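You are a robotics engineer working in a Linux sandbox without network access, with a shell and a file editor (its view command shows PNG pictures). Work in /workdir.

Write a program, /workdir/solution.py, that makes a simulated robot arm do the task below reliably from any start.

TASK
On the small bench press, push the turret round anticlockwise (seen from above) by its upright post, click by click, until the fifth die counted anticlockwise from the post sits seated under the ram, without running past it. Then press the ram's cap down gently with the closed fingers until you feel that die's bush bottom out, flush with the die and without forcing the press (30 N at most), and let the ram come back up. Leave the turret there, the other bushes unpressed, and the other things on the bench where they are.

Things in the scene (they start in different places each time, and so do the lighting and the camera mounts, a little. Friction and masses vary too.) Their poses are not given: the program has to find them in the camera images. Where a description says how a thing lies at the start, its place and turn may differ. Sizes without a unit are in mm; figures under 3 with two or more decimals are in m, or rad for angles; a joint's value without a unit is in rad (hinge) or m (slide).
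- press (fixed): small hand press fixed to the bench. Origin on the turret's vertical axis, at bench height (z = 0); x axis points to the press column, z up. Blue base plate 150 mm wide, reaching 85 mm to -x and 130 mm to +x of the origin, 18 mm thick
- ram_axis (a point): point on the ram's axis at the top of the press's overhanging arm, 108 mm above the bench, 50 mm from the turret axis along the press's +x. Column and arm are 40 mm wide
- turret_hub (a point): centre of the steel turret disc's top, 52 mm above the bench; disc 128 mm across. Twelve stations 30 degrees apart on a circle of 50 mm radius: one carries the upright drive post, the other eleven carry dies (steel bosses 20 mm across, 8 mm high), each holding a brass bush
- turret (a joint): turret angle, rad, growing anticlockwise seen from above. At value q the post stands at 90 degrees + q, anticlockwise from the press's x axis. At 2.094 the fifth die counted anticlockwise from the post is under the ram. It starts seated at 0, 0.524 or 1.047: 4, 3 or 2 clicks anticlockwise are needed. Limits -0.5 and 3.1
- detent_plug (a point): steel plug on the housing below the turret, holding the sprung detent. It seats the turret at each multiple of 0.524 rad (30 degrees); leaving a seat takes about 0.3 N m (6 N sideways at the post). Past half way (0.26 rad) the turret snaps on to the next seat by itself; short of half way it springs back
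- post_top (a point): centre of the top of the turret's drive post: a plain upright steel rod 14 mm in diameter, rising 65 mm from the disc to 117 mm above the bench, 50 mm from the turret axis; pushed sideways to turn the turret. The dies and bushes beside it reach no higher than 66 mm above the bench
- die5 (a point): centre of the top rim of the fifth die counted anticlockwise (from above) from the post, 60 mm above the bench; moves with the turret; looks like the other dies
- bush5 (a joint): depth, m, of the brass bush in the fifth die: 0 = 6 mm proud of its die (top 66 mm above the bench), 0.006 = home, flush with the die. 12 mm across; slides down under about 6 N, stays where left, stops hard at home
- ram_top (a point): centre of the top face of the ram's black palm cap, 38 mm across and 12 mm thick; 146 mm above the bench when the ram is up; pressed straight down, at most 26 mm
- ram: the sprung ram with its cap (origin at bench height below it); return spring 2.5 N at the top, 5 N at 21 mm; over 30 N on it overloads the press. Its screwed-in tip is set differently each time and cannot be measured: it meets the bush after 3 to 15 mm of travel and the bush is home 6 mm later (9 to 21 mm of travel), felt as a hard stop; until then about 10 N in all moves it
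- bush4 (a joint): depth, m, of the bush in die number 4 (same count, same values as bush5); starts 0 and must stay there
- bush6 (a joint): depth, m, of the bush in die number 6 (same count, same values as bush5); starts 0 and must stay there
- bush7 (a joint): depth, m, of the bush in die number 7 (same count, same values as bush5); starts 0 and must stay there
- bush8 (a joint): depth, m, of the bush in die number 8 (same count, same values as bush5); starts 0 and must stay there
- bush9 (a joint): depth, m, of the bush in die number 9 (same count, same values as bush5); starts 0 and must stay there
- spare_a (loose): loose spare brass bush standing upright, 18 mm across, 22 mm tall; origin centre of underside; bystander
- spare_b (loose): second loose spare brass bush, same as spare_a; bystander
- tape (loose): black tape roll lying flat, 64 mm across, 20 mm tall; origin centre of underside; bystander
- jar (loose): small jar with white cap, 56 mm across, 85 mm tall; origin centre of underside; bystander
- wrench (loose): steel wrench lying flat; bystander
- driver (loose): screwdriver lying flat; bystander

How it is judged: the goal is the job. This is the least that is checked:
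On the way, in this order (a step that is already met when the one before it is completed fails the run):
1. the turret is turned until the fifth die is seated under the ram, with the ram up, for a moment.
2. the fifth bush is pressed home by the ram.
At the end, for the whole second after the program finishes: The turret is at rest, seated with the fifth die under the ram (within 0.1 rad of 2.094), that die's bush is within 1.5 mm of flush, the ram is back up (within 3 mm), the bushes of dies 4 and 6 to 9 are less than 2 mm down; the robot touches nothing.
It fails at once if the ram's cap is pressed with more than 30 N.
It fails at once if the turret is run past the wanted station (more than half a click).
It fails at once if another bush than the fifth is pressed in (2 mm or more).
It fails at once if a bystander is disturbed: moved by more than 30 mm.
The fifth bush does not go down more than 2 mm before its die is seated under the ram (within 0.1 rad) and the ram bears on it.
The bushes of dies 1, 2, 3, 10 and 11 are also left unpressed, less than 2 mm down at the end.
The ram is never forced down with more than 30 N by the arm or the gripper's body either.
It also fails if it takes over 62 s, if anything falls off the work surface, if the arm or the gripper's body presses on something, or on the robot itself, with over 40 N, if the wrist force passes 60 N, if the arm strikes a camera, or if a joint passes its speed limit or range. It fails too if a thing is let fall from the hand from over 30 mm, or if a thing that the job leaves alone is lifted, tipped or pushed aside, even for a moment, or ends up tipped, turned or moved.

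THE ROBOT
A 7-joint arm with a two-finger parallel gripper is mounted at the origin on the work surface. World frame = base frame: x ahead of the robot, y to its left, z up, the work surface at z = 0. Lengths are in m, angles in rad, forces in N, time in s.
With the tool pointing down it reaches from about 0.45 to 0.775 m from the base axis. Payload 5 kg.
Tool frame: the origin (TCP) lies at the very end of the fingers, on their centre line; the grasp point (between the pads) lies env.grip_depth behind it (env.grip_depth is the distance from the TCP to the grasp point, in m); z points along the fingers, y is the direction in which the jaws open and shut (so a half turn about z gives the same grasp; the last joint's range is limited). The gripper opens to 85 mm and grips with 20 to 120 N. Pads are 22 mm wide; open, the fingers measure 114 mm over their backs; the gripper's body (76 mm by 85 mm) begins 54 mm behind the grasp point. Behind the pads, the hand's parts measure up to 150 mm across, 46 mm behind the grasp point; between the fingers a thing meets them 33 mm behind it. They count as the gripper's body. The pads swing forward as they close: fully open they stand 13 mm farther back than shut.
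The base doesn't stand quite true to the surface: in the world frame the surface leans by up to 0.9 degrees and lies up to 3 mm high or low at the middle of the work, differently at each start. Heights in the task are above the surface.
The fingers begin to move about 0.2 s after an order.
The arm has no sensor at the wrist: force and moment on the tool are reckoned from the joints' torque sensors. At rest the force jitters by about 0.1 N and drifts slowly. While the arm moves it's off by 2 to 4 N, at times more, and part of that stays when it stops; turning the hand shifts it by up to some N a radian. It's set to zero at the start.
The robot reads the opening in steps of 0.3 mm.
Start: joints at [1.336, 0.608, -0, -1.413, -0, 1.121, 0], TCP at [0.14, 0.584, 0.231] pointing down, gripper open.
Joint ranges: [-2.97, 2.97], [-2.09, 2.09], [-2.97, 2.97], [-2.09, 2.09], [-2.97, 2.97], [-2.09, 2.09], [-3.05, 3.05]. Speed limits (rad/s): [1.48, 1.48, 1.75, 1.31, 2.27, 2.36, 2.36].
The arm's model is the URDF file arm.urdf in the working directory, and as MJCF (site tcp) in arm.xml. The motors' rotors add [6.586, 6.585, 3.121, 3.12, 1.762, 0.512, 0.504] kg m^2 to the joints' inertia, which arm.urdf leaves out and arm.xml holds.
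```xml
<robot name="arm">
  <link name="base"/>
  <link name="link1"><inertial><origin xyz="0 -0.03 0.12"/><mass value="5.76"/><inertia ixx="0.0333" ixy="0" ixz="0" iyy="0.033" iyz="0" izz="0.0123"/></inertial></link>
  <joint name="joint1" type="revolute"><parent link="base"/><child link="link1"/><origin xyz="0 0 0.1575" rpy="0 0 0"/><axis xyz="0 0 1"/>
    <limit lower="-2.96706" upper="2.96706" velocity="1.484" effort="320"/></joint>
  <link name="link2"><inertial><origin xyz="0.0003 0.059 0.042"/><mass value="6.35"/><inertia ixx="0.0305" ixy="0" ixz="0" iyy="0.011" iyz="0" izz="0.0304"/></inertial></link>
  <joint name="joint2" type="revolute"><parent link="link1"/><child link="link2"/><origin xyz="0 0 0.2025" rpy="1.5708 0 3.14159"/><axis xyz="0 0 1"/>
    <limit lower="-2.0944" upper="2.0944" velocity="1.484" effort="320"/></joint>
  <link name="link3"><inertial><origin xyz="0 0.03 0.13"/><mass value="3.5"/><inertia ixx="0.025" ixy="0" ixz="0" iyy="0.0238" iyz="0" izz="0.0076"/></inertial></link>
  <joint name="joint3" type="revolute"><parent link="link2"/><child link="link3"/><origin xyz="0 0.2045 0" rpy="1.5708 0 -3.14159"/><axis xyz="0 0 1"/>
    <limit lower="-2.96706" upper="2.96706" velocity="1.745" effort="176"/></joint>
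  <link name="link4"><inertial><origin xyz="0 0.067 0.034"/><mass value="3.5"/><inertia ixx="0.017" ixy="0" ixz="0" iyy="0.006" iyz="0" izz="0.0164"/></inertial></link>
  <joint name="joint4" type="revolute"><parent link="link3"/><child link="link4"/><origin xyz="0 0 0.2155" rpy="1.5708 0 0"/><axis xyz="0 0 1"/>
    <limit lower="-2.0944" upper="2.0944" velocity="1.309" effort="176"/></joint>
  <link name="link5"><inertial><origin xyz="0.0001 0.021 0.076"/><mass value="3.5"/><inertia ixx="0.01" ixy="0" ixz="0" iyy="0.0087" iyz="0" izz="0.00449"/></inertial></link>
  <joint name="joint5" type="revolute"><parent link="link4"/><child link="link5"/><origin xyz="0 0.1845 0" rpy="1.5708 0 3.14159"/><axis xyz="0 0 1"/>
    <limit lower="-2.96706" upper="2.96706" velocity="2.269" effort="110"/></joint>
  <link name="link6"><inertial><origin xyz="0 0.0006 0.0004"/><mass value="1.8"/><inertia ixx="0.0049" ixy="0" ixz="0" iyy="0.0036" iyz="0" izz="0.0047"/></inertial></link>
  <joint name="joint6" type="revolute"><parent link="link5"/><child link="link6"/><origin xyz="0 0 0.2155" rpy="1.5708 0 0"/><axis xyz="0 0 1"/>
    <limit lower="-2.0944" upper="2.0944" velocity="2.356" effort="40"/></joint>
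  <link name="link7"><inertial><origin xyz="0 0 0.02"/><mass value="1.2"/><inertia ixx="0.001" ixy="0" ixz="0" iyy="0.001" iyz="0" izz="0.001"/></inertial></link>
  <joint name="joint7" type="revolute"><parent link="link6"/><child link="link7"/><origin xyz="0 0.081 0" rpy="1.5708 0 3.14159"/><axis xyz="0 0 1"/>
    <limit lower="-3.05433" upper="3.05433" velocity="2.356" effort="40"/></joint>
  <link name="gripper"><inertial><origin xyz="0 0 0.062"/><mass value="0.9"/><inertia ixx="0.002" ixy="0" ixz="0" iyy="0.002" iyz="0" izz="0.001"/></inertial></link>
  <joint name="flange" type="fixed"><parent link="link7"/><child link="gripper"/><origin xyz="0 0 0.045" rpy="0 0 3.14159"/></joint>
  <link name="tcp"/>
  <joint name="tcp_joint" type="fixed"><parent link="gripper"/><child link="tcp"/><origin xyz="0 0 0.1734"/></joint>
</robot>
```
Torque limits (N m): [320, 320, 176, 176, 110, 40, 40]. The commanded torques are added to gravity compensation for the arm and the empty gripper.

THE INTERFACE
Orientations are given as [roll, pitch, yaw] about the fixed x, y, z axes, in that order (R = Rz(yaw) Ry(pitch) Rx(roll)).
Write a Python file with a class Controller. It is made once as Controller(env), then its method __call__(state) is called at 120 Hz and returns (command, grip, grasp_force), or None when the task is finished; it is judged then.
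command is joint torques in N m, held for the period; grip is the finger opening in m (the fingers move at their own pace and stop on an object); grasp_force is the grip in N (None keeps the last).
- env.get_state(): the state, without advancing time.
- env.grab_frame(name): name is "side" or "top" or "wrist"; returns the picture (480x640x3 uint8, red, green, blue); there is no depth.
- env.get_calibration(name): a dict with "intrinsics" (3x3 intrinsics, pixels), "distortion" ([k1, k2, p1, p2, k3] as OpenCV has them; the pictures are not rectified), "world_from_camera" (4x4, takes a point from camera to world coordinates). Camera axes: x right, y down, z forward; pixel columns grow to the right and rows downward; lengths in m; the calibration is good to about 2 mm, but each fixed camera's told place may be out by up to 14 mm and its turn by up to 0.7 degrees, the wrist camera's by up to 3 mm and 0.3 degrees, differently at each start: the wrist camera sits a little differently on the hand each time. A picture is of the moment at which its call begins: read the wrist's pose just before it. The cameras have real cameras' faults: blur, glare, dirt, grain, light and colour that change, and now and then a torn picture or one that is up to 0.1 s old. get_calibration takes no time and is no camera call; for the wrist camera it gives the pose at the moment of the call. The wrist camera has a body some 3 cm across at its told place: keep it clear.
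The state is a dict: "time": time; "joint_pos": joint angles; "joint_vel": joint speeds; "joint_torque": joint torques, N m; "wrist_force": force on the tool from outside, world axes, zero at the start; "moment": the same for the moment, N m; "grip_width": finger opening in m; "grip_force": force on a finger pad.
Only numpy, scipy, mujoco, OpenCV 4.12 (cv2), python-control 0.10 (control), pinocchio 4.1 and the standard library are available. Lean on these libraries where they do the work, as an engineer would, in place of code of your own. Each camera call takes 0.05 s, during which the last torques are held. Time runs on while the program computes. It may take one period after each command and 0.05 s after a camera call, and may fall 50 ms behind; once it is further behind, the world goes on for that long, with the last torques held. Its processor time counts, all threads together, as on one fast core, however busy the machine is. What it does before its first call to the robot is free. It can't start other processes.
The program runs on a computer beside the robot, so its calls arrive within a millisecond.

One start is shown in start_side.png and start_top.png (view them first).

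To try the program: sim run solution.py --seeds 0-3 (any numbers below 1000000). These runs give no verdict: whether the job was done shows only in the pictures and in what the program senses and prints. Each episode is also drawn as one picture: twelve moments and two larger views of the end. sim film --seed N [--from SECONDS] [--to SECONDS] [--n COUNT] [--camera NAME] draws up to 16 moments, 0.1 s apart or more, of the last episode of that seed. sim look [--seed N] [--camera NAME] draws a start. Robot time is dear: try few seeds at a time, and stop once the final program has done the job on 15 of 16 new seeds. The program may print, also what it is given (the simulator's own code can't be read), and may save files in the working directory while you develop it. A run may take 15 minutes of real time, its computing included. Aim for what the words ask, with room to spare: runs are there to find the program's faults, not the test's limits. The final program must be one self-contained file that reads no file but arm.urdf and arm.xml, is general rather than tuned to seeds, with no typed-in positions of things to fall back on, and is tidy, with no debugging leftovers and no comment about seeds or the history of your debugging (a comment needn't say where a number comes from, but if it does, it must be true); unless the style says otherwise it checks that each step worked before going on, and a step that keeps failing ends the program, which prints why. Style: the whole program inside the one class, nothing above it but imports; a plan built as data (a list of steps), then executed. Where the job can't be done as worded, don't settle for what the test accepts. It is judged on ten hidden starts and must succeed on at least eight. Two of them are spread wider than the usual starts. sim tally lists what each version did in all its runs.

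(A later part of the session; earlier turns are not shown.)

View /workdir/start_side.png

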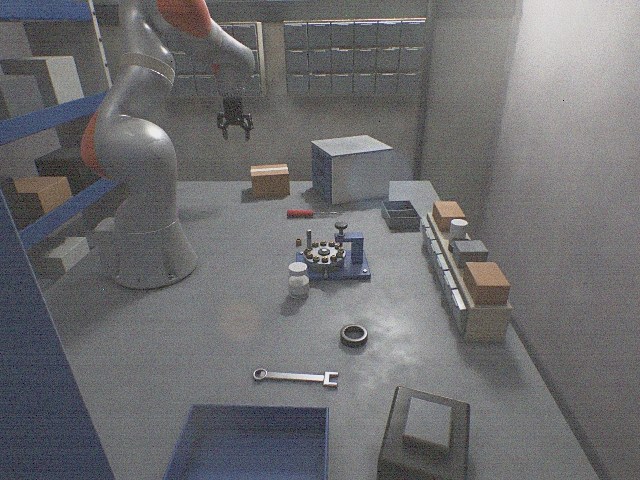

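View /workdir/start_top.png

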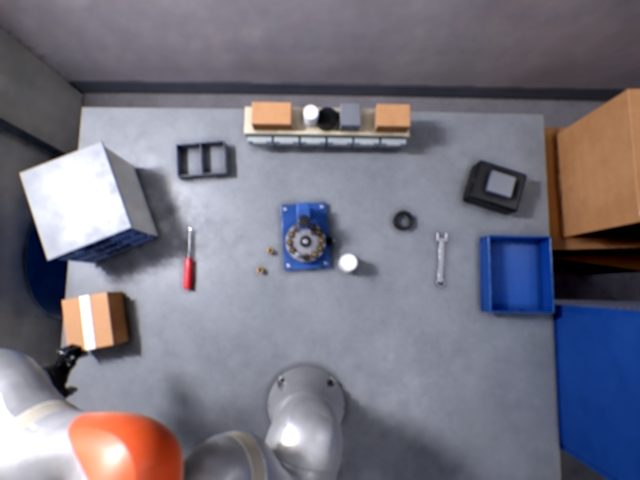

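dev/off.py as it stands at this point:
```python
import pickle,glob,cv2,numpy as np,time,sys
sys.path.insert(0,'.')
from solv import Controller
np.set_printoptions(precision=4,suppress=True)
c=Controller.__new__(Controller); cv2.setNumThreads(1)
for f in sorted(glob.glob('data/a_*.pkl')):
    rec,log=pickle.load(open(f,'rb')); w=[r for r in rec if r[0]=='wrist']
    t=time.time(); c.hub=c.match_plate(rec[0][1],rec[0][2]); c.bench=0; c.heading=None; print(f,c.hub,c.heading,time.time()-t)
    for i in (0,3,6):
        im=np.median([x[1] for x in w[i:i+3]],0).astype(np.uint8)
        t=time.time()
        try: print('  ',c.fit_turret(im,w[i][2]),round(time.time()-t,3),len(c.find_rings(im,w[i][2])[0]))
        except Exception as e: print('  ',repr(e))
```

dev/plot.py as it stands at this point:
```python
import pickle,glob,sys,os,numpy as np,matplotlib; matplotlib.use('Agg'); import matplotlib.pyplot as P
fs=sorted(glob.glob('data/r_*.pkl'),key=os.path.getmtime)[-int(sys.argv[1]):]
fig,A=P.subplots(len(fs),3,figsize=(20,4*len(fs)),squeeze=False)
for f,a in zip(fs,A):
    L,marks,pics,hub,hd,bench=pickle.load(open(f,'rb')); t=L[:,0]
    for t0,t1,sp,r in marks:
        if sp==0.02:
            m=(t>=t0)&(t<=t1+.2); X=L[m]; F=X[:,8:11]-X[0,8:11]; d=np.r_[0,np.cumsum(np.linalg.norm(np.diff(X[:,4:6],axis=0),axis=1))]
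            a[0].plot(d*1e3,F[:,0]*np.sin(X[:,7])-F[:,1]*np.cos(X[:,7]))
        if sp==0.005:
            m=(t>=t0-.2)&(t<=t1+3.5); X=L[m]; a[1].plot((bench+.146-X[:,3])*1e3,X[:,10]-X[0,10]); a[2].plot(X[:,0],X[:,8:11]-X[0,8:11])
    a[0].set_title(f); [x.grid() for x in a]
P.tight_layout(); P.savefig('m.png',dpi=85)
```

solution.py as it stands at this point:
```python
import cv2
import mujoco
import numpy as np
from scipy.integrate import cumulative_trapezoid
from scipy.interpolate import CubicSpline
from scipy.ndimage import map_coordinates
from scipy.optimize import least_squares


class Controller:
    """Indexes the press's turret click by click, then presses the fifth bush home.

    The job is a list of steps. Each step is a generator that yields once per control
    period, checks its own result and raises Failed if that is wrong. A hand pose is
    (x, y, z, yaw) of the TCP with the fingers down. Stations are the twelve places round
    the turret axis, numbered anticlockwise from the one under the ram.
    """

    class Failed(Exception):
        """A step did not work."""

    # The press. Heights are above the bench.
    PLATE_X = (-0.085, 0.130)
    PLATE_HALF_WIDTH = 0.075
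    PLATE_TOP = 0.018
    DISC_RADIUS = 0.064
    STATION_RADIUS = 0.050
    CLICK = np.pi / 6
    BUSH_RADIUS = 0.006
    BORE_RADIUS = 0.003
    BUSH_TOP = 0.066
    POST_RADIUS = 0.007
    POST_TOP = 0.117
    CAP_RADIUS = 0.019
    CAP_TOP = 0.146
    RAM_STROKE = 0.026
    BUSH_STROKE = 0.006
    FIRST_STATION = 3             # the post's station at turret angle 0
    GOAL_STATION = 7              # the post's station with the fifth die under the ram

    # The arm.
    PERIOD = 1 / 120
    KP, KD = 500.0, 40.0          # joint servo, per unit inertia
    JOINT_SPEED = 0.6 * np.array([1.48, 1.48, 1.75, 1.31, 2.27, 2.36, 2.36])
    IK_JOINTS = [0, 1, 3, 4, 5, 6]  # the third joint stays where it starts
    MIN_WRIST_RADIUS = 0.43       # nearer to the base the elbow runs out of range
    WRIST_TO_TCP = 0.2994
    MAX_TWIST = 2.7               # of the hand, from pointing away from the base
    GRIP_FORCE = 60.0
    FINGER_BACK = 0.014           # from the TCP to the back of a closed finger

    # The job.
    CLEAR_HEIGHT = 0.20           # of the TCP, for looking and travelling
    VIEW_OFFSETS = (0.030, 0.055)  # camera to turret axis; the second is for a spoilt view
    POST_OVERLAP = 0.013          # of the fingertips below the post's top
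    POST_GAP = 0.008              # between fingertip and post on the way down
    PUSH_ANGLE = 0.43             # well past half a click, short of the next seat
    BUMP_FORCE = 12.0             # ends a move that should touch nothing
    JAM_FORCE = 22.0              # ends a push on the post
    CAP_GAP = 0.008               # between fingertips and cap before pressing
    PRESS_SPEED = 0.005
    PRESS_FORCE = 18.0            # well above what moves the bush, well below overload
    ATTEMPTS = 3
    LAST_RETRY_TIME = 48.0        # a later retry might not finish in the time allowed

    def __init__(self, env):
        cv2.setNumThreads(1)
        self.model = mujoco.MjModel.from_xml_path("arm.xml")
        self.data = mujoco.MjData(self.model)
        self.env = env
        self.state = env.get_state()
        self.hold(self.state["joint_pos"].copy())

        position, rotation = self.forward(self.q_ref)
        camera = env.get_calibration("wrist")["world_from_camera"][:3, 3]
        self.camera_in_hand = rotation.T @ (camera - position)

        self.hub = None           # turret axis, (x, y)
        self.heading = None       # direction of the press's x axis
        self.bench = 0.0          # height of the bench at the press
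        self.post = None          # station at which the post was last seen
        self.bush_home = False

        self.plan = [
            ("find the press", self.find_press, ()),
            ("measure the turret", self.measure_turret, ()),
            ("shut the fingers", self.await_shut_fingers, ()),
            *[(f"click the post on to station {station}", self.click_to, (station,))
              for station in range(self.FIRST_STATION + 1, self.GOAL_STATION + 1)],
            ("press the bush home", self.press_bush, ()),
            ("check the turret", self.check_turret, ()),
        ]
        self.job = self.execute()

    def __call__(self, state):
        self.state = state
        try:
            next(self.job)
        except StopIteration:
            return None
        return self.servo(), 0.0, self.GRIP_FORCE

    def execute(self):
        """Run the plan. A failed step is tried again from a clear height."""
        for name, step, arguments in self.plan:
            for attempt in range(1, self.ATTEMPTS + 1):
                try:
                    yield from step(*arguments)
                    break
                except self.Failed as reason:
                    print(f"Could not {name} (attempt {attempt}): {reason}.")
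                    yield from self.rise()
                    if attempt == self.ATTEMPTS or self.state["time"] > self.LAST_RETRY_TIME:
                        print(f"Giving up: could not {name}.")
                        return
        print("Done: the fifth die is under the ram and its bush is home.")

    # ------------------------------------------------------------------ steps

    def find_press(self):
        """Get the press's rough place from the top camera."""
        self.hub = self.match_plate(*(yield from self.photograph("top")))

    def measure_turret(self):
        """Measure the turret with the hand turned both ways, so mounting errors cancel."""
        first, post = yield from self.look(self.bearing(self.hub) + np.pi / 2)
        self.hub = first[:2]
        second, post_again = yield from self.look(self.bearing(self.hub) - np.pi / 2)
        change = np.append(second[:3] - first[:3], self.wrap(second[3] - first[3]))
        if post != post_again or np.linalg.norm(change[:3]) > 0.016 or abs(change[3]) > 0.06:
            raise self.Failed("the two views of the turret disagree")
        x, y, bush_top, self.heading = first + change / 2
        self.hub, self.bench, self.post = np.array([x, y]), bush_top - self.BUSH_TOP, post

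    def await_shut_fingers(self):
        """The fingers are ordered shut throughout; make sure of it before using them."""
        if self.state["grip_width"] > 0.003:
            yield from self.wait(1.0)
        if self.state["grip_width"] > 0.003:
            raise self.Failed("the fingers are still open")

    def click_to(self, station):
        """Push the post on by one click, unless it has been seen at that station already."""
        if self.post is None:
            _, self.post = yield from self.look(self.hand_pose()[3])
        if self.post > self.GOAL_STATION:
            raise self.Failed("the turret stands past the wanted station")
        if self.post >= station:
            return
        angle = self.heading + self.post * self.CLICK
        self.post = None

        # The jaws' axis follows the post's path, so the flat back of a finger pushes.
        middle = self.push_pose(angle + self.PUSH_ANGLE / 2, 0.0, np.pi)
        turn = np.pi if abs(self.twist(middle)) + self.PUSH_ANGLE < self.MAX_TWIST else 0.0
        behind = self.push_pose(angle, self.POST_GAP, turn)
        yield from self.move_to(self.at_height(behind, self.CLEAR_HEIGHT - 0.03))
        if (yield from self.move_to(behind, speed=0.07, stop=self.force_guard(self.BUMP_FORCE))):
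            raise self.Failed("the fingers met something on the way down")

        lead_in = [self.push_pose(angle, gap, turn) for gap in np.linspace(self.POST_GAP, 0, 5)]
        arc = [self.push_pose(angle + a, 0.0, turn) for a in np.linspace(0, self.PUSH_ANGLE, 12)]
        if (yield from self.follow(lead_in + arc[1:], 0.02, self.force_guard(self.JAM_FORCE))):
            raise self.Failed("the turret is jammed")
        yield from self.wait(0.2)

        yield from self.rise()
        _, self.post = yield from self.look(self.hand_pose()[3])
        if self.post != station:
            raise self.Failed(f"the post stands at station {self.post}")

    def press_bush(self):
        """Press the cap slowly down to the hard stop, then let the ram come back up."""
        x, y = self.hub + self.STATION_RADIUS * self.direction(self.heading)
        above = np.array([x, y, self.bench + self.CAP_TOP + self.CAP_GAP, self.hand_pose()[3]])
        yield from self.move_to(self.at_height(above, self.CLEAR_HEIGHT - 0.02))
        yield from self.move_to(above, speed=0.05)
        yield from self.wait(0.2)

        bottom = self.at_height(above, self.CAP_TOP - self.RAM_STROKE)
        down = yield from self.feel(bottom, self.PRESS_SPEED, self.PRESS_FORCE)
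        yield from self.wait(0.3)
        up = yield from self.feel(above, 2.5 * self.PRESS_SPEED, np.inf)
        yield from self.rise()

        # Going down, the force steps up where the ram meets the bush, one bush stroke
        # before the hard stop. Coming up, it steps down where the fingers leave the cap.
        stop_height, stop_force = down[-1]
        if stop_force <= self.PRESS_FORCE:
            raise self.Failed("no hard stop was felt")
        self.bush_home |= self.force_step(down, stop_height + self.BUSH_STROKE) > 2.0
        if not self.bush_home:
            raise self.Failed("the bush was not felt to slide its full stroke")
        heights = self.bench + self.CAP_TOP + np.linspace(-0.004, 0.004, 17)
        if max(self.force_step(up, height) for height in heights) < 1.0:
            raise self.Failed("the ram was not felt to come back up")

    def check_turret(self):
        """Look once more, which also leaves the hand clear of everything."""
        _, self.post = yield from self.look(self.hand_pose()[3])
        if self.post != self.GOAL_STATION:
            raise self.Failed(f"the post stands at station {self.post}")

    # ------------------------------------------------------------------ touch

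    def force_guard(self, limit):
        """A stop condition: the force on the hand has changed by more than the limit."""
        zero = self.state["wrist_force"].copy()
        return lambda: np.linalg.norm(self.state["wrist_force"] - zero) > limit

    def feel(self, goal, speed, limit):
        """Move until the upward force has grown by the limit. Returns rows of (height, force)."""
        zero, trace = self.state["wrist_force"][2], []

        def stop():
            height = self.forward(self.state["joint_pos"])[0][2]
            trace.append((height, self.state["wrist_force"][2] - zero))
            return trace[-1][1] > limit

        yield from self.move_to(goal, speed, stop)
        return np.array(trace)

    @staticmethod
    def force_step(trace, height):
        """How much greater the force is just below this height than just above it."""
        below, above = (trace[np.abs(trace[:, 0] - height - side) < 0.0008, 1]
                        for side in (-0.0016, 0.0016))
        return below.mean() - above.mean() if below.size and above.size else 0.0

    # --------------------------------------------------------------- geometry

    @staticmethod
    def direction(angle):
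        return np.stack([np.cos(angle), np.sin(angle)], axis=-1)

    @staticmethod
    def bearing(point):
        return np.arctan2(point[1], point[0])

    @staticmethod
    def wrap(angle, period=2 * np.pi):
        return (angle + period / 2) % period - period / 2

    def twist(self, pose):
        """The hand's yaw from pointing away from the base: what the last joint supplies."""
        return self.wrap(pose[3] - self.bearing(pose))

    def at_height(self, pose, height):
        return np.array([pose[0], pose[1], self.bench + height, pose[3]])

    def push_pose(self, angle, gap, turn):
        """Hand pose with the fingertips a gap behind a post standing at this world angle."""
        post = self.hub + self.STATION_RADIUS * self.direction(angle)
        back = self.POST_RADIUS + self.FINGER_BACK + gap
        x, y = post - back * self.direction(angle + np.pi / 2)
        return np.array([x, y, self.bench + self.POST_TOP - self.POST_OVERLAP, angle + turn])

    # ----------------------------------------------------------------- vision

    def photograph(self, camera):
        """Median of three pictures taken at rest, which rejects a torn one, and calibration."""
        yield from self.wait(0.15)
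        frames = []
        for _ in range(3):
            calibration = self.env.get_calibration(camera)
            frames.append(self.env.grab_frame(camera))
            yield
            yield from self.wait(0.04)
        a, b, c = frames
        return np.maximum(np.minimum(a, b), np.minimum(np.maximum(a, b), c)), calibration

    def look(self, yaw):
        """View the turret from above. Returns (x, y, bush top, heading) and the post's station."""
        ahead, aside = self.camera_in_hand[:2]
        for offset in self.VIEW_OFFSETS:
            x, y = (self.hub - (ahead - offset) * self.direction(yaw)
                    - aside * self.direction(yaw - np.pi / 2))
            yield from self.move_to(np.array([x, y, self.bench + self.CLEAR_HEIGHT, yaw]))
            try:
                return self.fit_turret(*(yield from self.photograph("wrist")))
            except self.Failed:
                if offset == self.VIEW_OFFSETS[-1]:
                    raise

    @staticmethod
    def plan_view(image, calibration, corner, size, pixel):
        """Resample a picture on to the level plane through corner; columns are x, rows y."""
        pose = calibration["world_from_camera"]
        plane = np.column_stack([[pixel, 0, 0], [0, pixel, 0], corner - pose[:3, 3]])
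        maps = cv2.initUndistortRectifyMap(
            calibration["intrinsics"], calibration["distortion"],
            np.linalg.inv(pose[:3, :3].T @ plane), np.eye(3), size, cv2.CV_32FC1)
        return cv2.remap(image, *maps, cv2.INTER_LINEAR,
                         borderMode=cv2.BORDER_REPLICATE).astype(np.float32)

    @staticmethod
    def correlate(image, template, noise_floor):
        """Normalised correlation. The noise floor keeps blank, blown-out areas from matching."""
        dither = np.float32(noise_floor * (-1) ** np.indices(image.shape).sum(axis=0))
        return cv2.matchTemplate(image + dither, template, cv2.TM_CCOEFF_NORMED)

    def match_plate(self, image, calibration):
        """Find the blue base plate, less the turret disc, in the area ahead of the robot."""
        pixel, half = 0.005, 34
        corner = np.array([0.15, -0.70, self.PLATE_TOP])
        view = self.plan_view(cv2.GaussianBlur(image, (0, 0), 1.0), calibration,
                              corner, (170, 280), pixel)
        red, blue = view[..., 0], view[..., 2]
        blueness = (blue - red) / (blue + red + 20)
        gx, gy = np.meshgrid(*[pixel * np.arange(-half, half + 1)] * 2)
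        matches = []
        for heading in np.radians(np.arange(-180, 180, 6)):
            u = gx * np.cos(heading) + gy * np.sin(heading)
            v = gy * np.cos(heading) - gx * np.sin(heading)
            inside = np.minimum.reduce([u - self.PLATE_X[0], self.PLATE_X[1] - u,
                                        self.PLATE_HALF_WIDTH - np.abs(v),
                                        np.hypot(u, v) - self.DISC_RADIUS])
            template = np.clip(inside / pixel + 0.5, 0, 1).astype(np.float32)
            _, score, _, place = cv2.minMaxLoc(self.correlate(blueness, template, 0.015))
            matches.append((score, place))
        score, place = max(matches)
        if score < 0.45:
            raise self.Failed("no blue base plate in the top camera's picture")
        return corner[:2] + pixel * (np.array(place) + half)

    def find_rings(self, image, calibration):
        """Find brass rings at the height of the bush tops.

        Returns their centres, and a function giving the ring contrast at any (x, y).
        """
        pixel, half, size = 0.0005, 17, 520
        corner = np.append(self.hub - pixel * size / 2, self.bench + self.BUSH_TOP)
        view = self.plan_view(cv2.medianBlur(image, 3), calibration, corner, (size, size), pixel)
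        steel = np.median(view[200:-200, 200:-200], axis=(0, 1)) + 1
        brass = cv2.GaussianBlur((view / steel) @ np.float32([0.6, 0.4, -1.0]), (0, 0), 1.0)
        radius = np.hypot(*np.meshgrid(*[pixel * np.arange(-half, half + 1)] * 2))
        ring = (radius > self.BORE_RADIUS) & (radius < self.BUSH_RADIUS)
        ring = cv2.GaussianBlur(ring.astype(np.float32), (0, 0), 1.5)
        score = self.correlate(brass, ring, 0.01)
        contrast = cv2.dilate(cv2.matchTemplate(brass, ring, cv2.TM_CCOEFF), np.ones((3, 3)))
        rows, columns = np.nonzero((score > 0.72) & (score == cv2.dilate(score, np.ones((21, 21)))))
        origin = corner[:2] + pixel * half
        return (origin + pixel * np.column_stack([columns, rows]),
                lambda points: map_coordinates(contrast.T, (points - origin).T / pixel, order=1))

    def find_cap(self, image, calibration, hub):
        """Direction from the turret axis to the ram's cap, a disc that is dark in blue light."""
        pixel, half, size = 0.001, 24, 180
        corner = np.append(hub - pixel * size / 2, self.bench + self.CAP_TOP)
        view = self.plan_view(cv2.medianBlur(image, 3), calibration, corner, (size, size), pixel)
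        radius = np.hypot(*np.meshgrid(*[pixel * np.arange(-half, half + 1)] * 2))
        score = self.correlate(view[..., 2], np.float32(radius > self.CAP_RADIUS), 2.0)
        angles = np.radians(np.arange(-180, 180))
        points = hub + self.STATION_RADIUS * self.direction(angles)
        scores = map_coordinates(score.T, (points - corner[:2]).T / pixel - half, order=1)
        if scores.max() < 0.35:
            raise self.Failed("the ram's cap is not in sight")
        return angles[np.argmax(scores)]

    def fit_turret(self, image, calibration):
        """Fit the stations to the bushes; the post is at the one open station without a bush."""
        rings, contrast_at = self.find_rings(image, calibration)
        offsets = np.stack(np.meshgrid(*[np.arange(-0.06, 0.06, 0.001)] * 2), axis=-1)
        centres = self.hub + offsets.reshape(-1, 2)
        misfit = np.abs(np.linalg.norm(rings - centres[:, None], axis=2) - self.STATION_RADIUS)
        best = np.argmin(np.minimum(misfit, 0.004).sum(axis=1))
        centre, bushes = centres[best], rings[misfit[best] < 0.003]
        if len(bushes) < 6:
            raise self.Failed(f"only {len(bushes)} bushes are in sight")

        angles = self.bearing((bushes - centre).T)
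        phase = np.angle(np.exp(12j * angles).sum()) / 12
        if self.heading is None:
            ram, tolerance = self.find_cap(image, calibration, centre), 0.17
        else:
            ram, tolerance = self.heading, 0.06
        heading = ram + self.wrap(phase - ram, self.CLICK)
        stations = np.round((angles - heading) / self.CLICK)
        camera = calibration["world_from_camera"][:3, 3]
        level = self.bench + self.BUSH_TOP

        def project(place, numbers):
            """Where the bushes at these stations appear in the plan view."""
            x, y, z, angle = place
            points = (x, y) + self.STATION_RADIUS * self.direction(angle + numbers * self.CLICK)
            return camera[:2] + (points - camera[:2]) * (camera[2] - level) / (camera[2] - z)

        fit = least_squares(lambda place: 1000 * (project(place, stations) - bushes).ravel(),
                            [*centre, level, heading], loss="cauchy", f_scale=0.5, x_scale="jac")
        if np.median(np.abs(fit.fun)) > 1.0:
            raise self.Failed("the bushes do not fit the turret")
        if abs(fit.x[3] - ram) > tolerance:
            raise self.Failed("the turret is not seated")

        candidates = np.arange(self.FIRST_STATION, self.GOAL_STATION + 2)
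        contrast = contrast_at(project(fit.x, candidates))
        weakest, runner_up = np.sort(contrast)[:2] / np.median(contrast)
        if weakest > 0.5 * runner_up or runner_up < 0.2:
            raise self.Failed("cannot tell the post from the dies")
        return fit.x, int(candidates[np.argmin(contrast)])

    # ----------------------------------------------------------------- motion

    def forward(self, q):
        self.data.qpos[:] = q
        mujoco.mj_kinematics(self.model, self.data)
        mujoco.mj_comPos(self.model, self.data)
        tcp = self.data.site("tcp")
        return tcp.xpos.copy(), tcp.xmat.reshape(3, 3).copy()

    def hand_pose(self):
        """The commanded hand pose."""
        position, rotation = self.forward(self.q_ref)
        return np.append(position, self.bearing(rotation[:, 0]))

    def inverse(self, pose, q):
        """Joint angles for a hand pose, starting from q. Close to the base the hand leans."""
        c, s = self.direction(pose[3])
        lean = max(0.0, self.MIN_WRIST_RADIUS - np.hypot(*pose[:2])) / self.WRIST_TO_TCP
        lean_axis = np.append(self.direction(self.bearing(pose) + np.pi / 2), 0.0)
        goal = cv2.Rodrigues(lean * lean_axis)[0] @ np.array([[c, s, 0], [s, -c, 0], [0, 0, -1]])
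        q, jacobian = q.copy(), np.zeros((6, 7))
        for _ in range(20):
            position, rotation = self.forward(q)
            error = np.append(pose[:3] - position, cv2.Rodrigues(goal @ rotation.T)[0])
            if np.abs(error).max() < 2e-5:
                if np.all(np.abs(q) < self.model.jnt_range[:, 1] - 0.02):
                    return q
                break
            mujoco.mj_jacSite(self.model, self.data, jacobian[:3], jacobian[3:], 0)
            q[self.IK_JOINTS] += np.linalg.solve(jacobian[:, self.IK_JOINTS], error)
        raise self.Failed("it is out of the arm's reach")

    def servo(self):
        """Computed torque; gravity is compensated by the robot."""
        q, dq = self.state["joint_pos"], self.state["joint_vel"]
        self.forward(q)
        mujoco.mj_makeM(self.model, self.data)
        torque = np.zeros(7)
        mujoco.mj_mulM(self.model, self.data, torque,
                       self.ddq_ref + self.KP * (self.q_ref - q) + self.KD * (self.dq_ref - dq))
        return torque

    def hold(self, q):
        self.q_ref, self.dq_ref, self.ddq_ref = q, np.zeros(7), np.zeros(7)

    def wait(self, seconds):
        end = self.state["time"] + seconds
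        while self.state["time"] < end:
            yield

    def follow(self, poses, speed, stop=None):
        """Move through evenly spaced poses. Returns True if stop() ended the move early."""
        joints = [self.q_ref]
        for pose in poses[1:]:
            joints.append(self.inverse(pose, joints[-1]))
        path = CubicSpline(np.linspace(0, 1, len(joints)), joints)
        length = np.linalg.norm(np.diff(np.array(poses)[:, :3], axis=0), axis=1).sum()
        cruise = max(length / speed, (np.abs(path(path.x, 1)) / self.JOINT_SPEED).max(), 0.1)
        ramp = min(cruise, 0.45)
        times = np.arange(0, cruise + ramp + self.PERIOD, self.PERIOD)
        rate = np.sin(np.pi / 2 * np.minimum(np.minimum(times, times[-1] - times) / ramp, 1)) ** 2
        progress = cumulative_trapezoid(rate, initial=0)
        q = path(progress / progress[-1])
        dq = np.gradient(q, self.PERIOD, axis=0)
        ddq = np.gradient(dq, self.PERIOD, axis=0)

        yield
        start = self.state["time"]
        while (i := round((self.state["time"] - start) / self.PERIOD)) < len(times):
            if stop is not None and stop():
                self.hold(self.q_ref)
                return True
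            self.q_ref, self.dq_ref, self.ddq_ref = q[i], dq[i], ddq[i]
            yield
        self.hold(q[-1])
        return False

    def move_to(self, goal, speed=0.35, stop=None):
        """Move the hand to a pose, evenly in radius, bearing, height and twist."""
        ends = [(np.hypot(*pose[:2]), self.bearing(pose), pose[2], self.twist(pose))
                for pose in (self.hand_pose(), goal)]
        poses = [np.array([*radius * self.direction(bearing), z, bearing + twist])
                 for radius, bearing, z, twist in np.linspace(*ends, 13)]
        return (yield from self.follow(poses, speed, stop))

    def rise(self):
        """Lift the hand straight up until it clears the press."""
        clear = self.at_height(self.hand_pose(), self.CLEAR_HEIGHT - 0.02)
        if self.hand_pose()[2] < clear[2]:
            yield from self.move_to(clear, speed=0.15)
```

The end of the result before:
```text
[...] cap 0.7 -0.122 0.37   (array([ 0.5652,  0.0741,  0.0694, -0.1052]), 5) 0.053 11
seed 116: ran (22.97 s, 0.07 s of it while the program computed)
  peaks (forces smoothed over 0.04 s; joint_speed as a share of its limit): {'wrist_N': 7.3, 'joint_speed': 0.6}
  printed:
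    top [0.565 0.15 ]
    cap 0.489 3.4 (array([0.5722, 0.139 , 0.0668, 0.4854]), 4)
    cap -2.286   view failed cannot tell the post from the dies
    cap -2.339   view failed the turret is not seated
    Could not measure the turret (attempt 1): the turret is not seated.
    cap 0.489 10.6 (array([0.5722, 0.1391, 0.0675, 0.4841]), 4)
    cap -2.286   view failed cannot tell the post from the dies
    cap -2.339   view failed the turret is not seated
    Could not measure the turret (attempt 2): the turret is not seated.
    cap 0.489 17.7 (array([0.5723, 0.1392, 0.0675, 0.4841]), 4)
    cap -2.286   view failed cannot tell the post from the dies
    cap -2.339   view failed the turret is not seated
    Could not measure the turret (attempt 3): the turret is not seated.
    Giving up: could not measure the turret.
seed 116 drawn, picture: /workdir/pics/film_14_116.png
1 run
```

```bash
cd /workdir; python3 -c "
import pickle,glob,os,cv2,numpy as np
f=max(glob.glob('data/r_*'),key=os.path.getmtime); p=pickle.load(open(f,'rb'))[2]
cv2.imwrite('m.png',np.hstack([x[0][...,::-1] for x in p[:3]]))"
```

View /workdir/m.png

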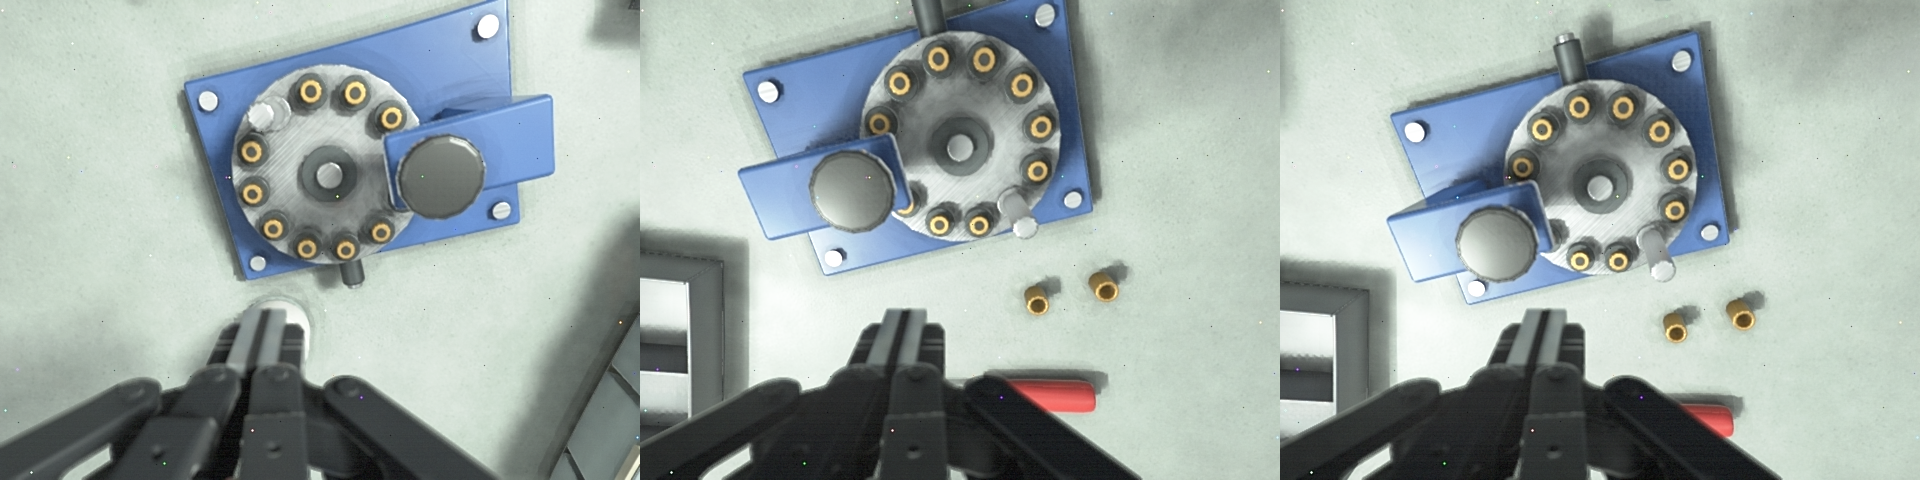

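```bash
cd /workdir; python3 - <<'E'
s=open('solution.py').read()
def rep(a,b):
    global s
    assert s.count(a)==1,a
    s=s.replace(a,b)
rep("    CAP_RADIUS = 0.019\n","")
rep('''cv2.INTER_LINEAR,
                         borderMode=cv2.BORDER_REPLICATE).astype''','cv2.INTER_LINEAR).astype')
a=s.index("    def match_plate"); b=s.index("    def find_rings")
s=s[:a]+'''    @staticmethod
    def blueness(view):
        red, blue = view[..., 0], view[..., 2]
        return (blue - red) / (blue + red + 20)

    def plate_template(self, heading, pixel, half):
        """The base plate less the turret disc, with the turret axis in the middle."""
        x, y = np.meshgrid(*[pixel * np.arange(-half, half + 1)] * 2)
        c, s = self.direction(heading)
        u, v = c * x + s * y, c * y - s * x
        inside = np.minimum.reduce([u - self.PLATE_X[0], self.PLATE_X[1] - u,
                                    self.PLATE_HALF_WIDTH - np.abs(v),
                                    np.hypot(u, v) - self.DISC_RADIUS])
        return np.clip(inside / pixel + 0.5, 0, 1).astype(np.float32)

    def match_plate(self, image, calibration):
        """Find the turret axis by the blue base plate, anywhere ahead of the robot."""
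        pixel, half = 0.005, 34
        corner = np.array([0.15, -0.70, self.PLATE_TOP])
        blue = self.blueness(self.plan_view(cv2.GaussianBlur(image, (0, 0), 1.0), calibration,
                                            corner, (170, 280), pixel))
        scores = np.max([self.correlate(blue, self.plate_template(heading, pixel, half), 0.015)
                         for heading in np.radians(np.arange(0, 360, 6))], axis=0)
        _, score, _, place = cv2.minMaxLoc(scores)
        if score < 0.45:
            raise self.Failed("no blue base plate in the top camera's picture")
        return corner[:2] + pixel * (np.array(place) + half)

    def pick_heading(self, image, calibration, hub, headings):
        """Of these headings of the press, the one that best explains the base plate's outline."""
        pixel, half = 0.003, 52
        corner = np.append(hub - pixel * half, self.bench + self.PLATE_TOP)
        view = self.plan_view(cv2.blur(image, (5, 5)), calibration,
                              corner, (2 * half + 1,) * 2, pixel)
        radius = np.hypot(*np.meshgrid(*[pixel * np.arange(-half, half + 1)] * 2))
        usable = view.any(axis=2) & (radius > 1.25 * self.DISC_RADIUS)
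        blue = self.blueness(view)[usable]
        scores = [np.corrcoef(blue, self.plate_template(heading, pixel, half)[usable])[0, 1]
                  for heading in headings]
        runner_up, best = np.sort(scores)[-2:]
        if not best > runner_up + 0.05:
            raise self.Failed("cannot tell which way the press faces")
        return headings[np.argmax(scores)]

'''+s[b:]
a=s.index("    def find_cap"); b=s.index("    def fit_turret"); s=s[:a]+s[b:]
a=s.index("        if self.heading is None"); b=s.index("        stations = np.round")
s=s[:a]+'''        if self.heading is None:
            ram = self.pick_heading(image, calibration, centre, phase + self.CLICK * np.arange(12))
        else:
            ram = self.heading
        heading = ram + self.wrap(phase - ram, self.CLICK)
'''+s[b:]
rep("> tolerance","> 0.06")
open('solution.py','w').write(s)
t=open('dev/tail.py').read(); open('dev/tail.py','w').write(t[:t.index("    def find_cap")])
E
cat solution.py dev/tail.py > dev/d.py
cat >> dev/off.py <<'E'
for f in sorted(glob.glob('data/r_*.pkl')):
    print(f)
    for im,cal,hub,hd,b in pickle.load(open(f,'rb'))[2]:
        c.hub,c.heading,c.bench=hub,None,b
        try: print('  ',c.fit_turret(im,cal))
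        except Exception as e: print('  ',repr(e))
E
cat > dev/mkv.sh <<'E'
sed 's/        if not best > runner_up/        print("plate %.2f %.2f"%(best,runner_up),end=" ")\n&/; s/        if weakest > 0.5/        print("post %.2f %.2f n %d"%(weakest,runner_up,len(bushes)),end=" ")\n&/' solution.py > dev/solv.py
E
sh dev/mkv.sh; python3 dev/off.py
```

```text
data/a_0.490_0.070.pkl [0.49 0.07] None 0.13591742515563965
plate 0.83 0.50 post -0.01 0.86 n 9    (array([0.487 , 0.0731, 0.068 , 5.5823]), 3) 0.054 11
plate 0.85 0.52 post 0.01 0.78 n 9    (array([0.4886, 0.0742, 0.0685, 5.5795]), 3) 0.05 10
plate 0.65 0.35 post 0.01 0.97 n 9    (array([0.4883, 0.0718, 0.068 , 5.5791]), 3) 0.044 11
data/a_0.520_-0.040.pkl [ 0.52  -0.045] None 0.10947632789611816
plate 0.90 0.53 post 0.03 0.93 n 9    (array([ 0.5022, -0.0458,  0.0635,  5.9554]), 4) 0.042 9
plate 0.79 0.51 post -0.02 0.90 n 9    (array([ 0.5042, -0.0415,  0.0641,  5.9547]), 4) 0.04 11
plate 0.74 0.43 post 0.02 0.93 n 9    (array([ 0.5065, -0.0478,  0.0632,  5.9541]), 4) 0.046 11
data/a_0.520_0.160.pkl [0.52 0.16] None 0.11815595626831055
plate 0.80 0.44 post 0.07 0.99 n 9    (array([0.512 , 0.1644, 0.0653, 0.6743]), 5) 0.048 9
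plate 0.64 0.39 post 0.11 0.94 n 9    (array([0.5129, 0.1665, 0.0652, 0.6768]), 5) 0.047 10
plate 0.80 0.44 post 0.04 0.93 n 9    (array([0.5138, 0.1634, 0.0645, 0.6772]), 5) 0.043 10
data/a_0.540_0.145.pkl [0.54  0.145] None 0.11401200294494629
plate 0.88 0.49 post -0.01 0.94 n 9    (array([ 0.5402,  0.1456,  0.065 , -0.2208]), 3) 0.044 11
plate 0.82 0.50 post -0.03 0.89 n 9    (array([ 0.5375,  0.1451,  0.0646, -0.2245]), 3) 0.053 10
plate 0.73 0.37 post -0.01 0.87 n 9    (array([ 0.5396,  0.1483,  0.0645, -0.2224]), 3) 0.05 11
data/a_0.560_0.070.pkl [0.56 0.07] None 0.13864636421203613
plate 0.80 0.47 post -0.01 0.46 n 8    (array([ 0.5631,  0.0737,  0.0691, -0.1058]), 5) 0.042 10
plate 0.71 0.41 post -0.07 0.87 n 9    (array([ 0.5627,  0.0758,  0.0689, -0.1079]), 5) 0.048 12
plate 0.70 0.40 post 0.01 0.86 n 9    (array([ 0.5652,  0.0741,  0.0694, -0.1052]), 5) 0.042 11
data/r_0.488_0.073.pkl
plate 0.67 0.34 post 0.01 0.94 n 9    (array([0.4882, 0.0718, 0.0683, 5.5813]), 3)
plate 0.84 0.52 post 0.01 0.79 n 9    (array([0.4886, 0.0742, 0.0687, 5.5791]), 3)
plate 0.76 0.42 post -0.01 0.90 n 9    (array([0.489 , 0.0742, 0.0684, 5.5784]), 4)
plate 0.83 0.51 post -0.01 0.97 n 9    (array([0.4884, 0.0741, 0.0686, 5.578 ]), 5)
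plate 0.84 0.51 post -0.01 0.90 n 8    (array([0.4877, 0.0742, 0.0686, 5.5815]), 6)
plate 0.83 0.46 post -0.01 0.78 n 8    (array([0.4872, 0.0737, 0.0681, 5.5811]), 7)
plate 0.84 0.46 post -0.01 0.79 n 8    (array([0.4873, 0.0738, 0.0684, 5.5809]), 7)
data/r_0.572_0.139.pkl
plate 0.79 0.43 post 0.00 0.91 n 9    (array([0.5722, 0.139 , 0.0668, 0.4854]), 4)
plate 0.72 0.42 post -0.01 0.94 n 9    (array([0.5748, 0.1353, 0.0675, 0.4832]), 4)
plate 0.73 0.44 post -0.02 0.97 n 9    (array([0.5749, 0.1353, 0.0669, 0.4834]), 4)
plate 0.81 0.42 post 0.02 0.88 n 9    (array([0.5722, 0.1391, 0.0675, 0.4841]), 4)
plate 0.73 0.43 post -0.01 0.96 n 9    (array([0.5748, 0.1352, 0.0676, 0.4849]), 4)
plate 0.73 0.44 post -0.01 0.96 n 9    (array([0.575 , 0.1353, 0.0671, 0.4834]), 4)
plate 0.80 0.42 post 0.03 0.90 n 9    (array([0.5723, 0.1392, 0.0675, 0.4841]), 4)
plate 0.73 0.43 post -0.01 0.95 n 9    (array([0.5749, 0.1352, 0.0675, 0.4847]), 4)
plate 0.73 0.44 post -0.01 0.97 n 9    (array([0.5749, 0.1353, 0.067 , 0.4836]), 4)
```

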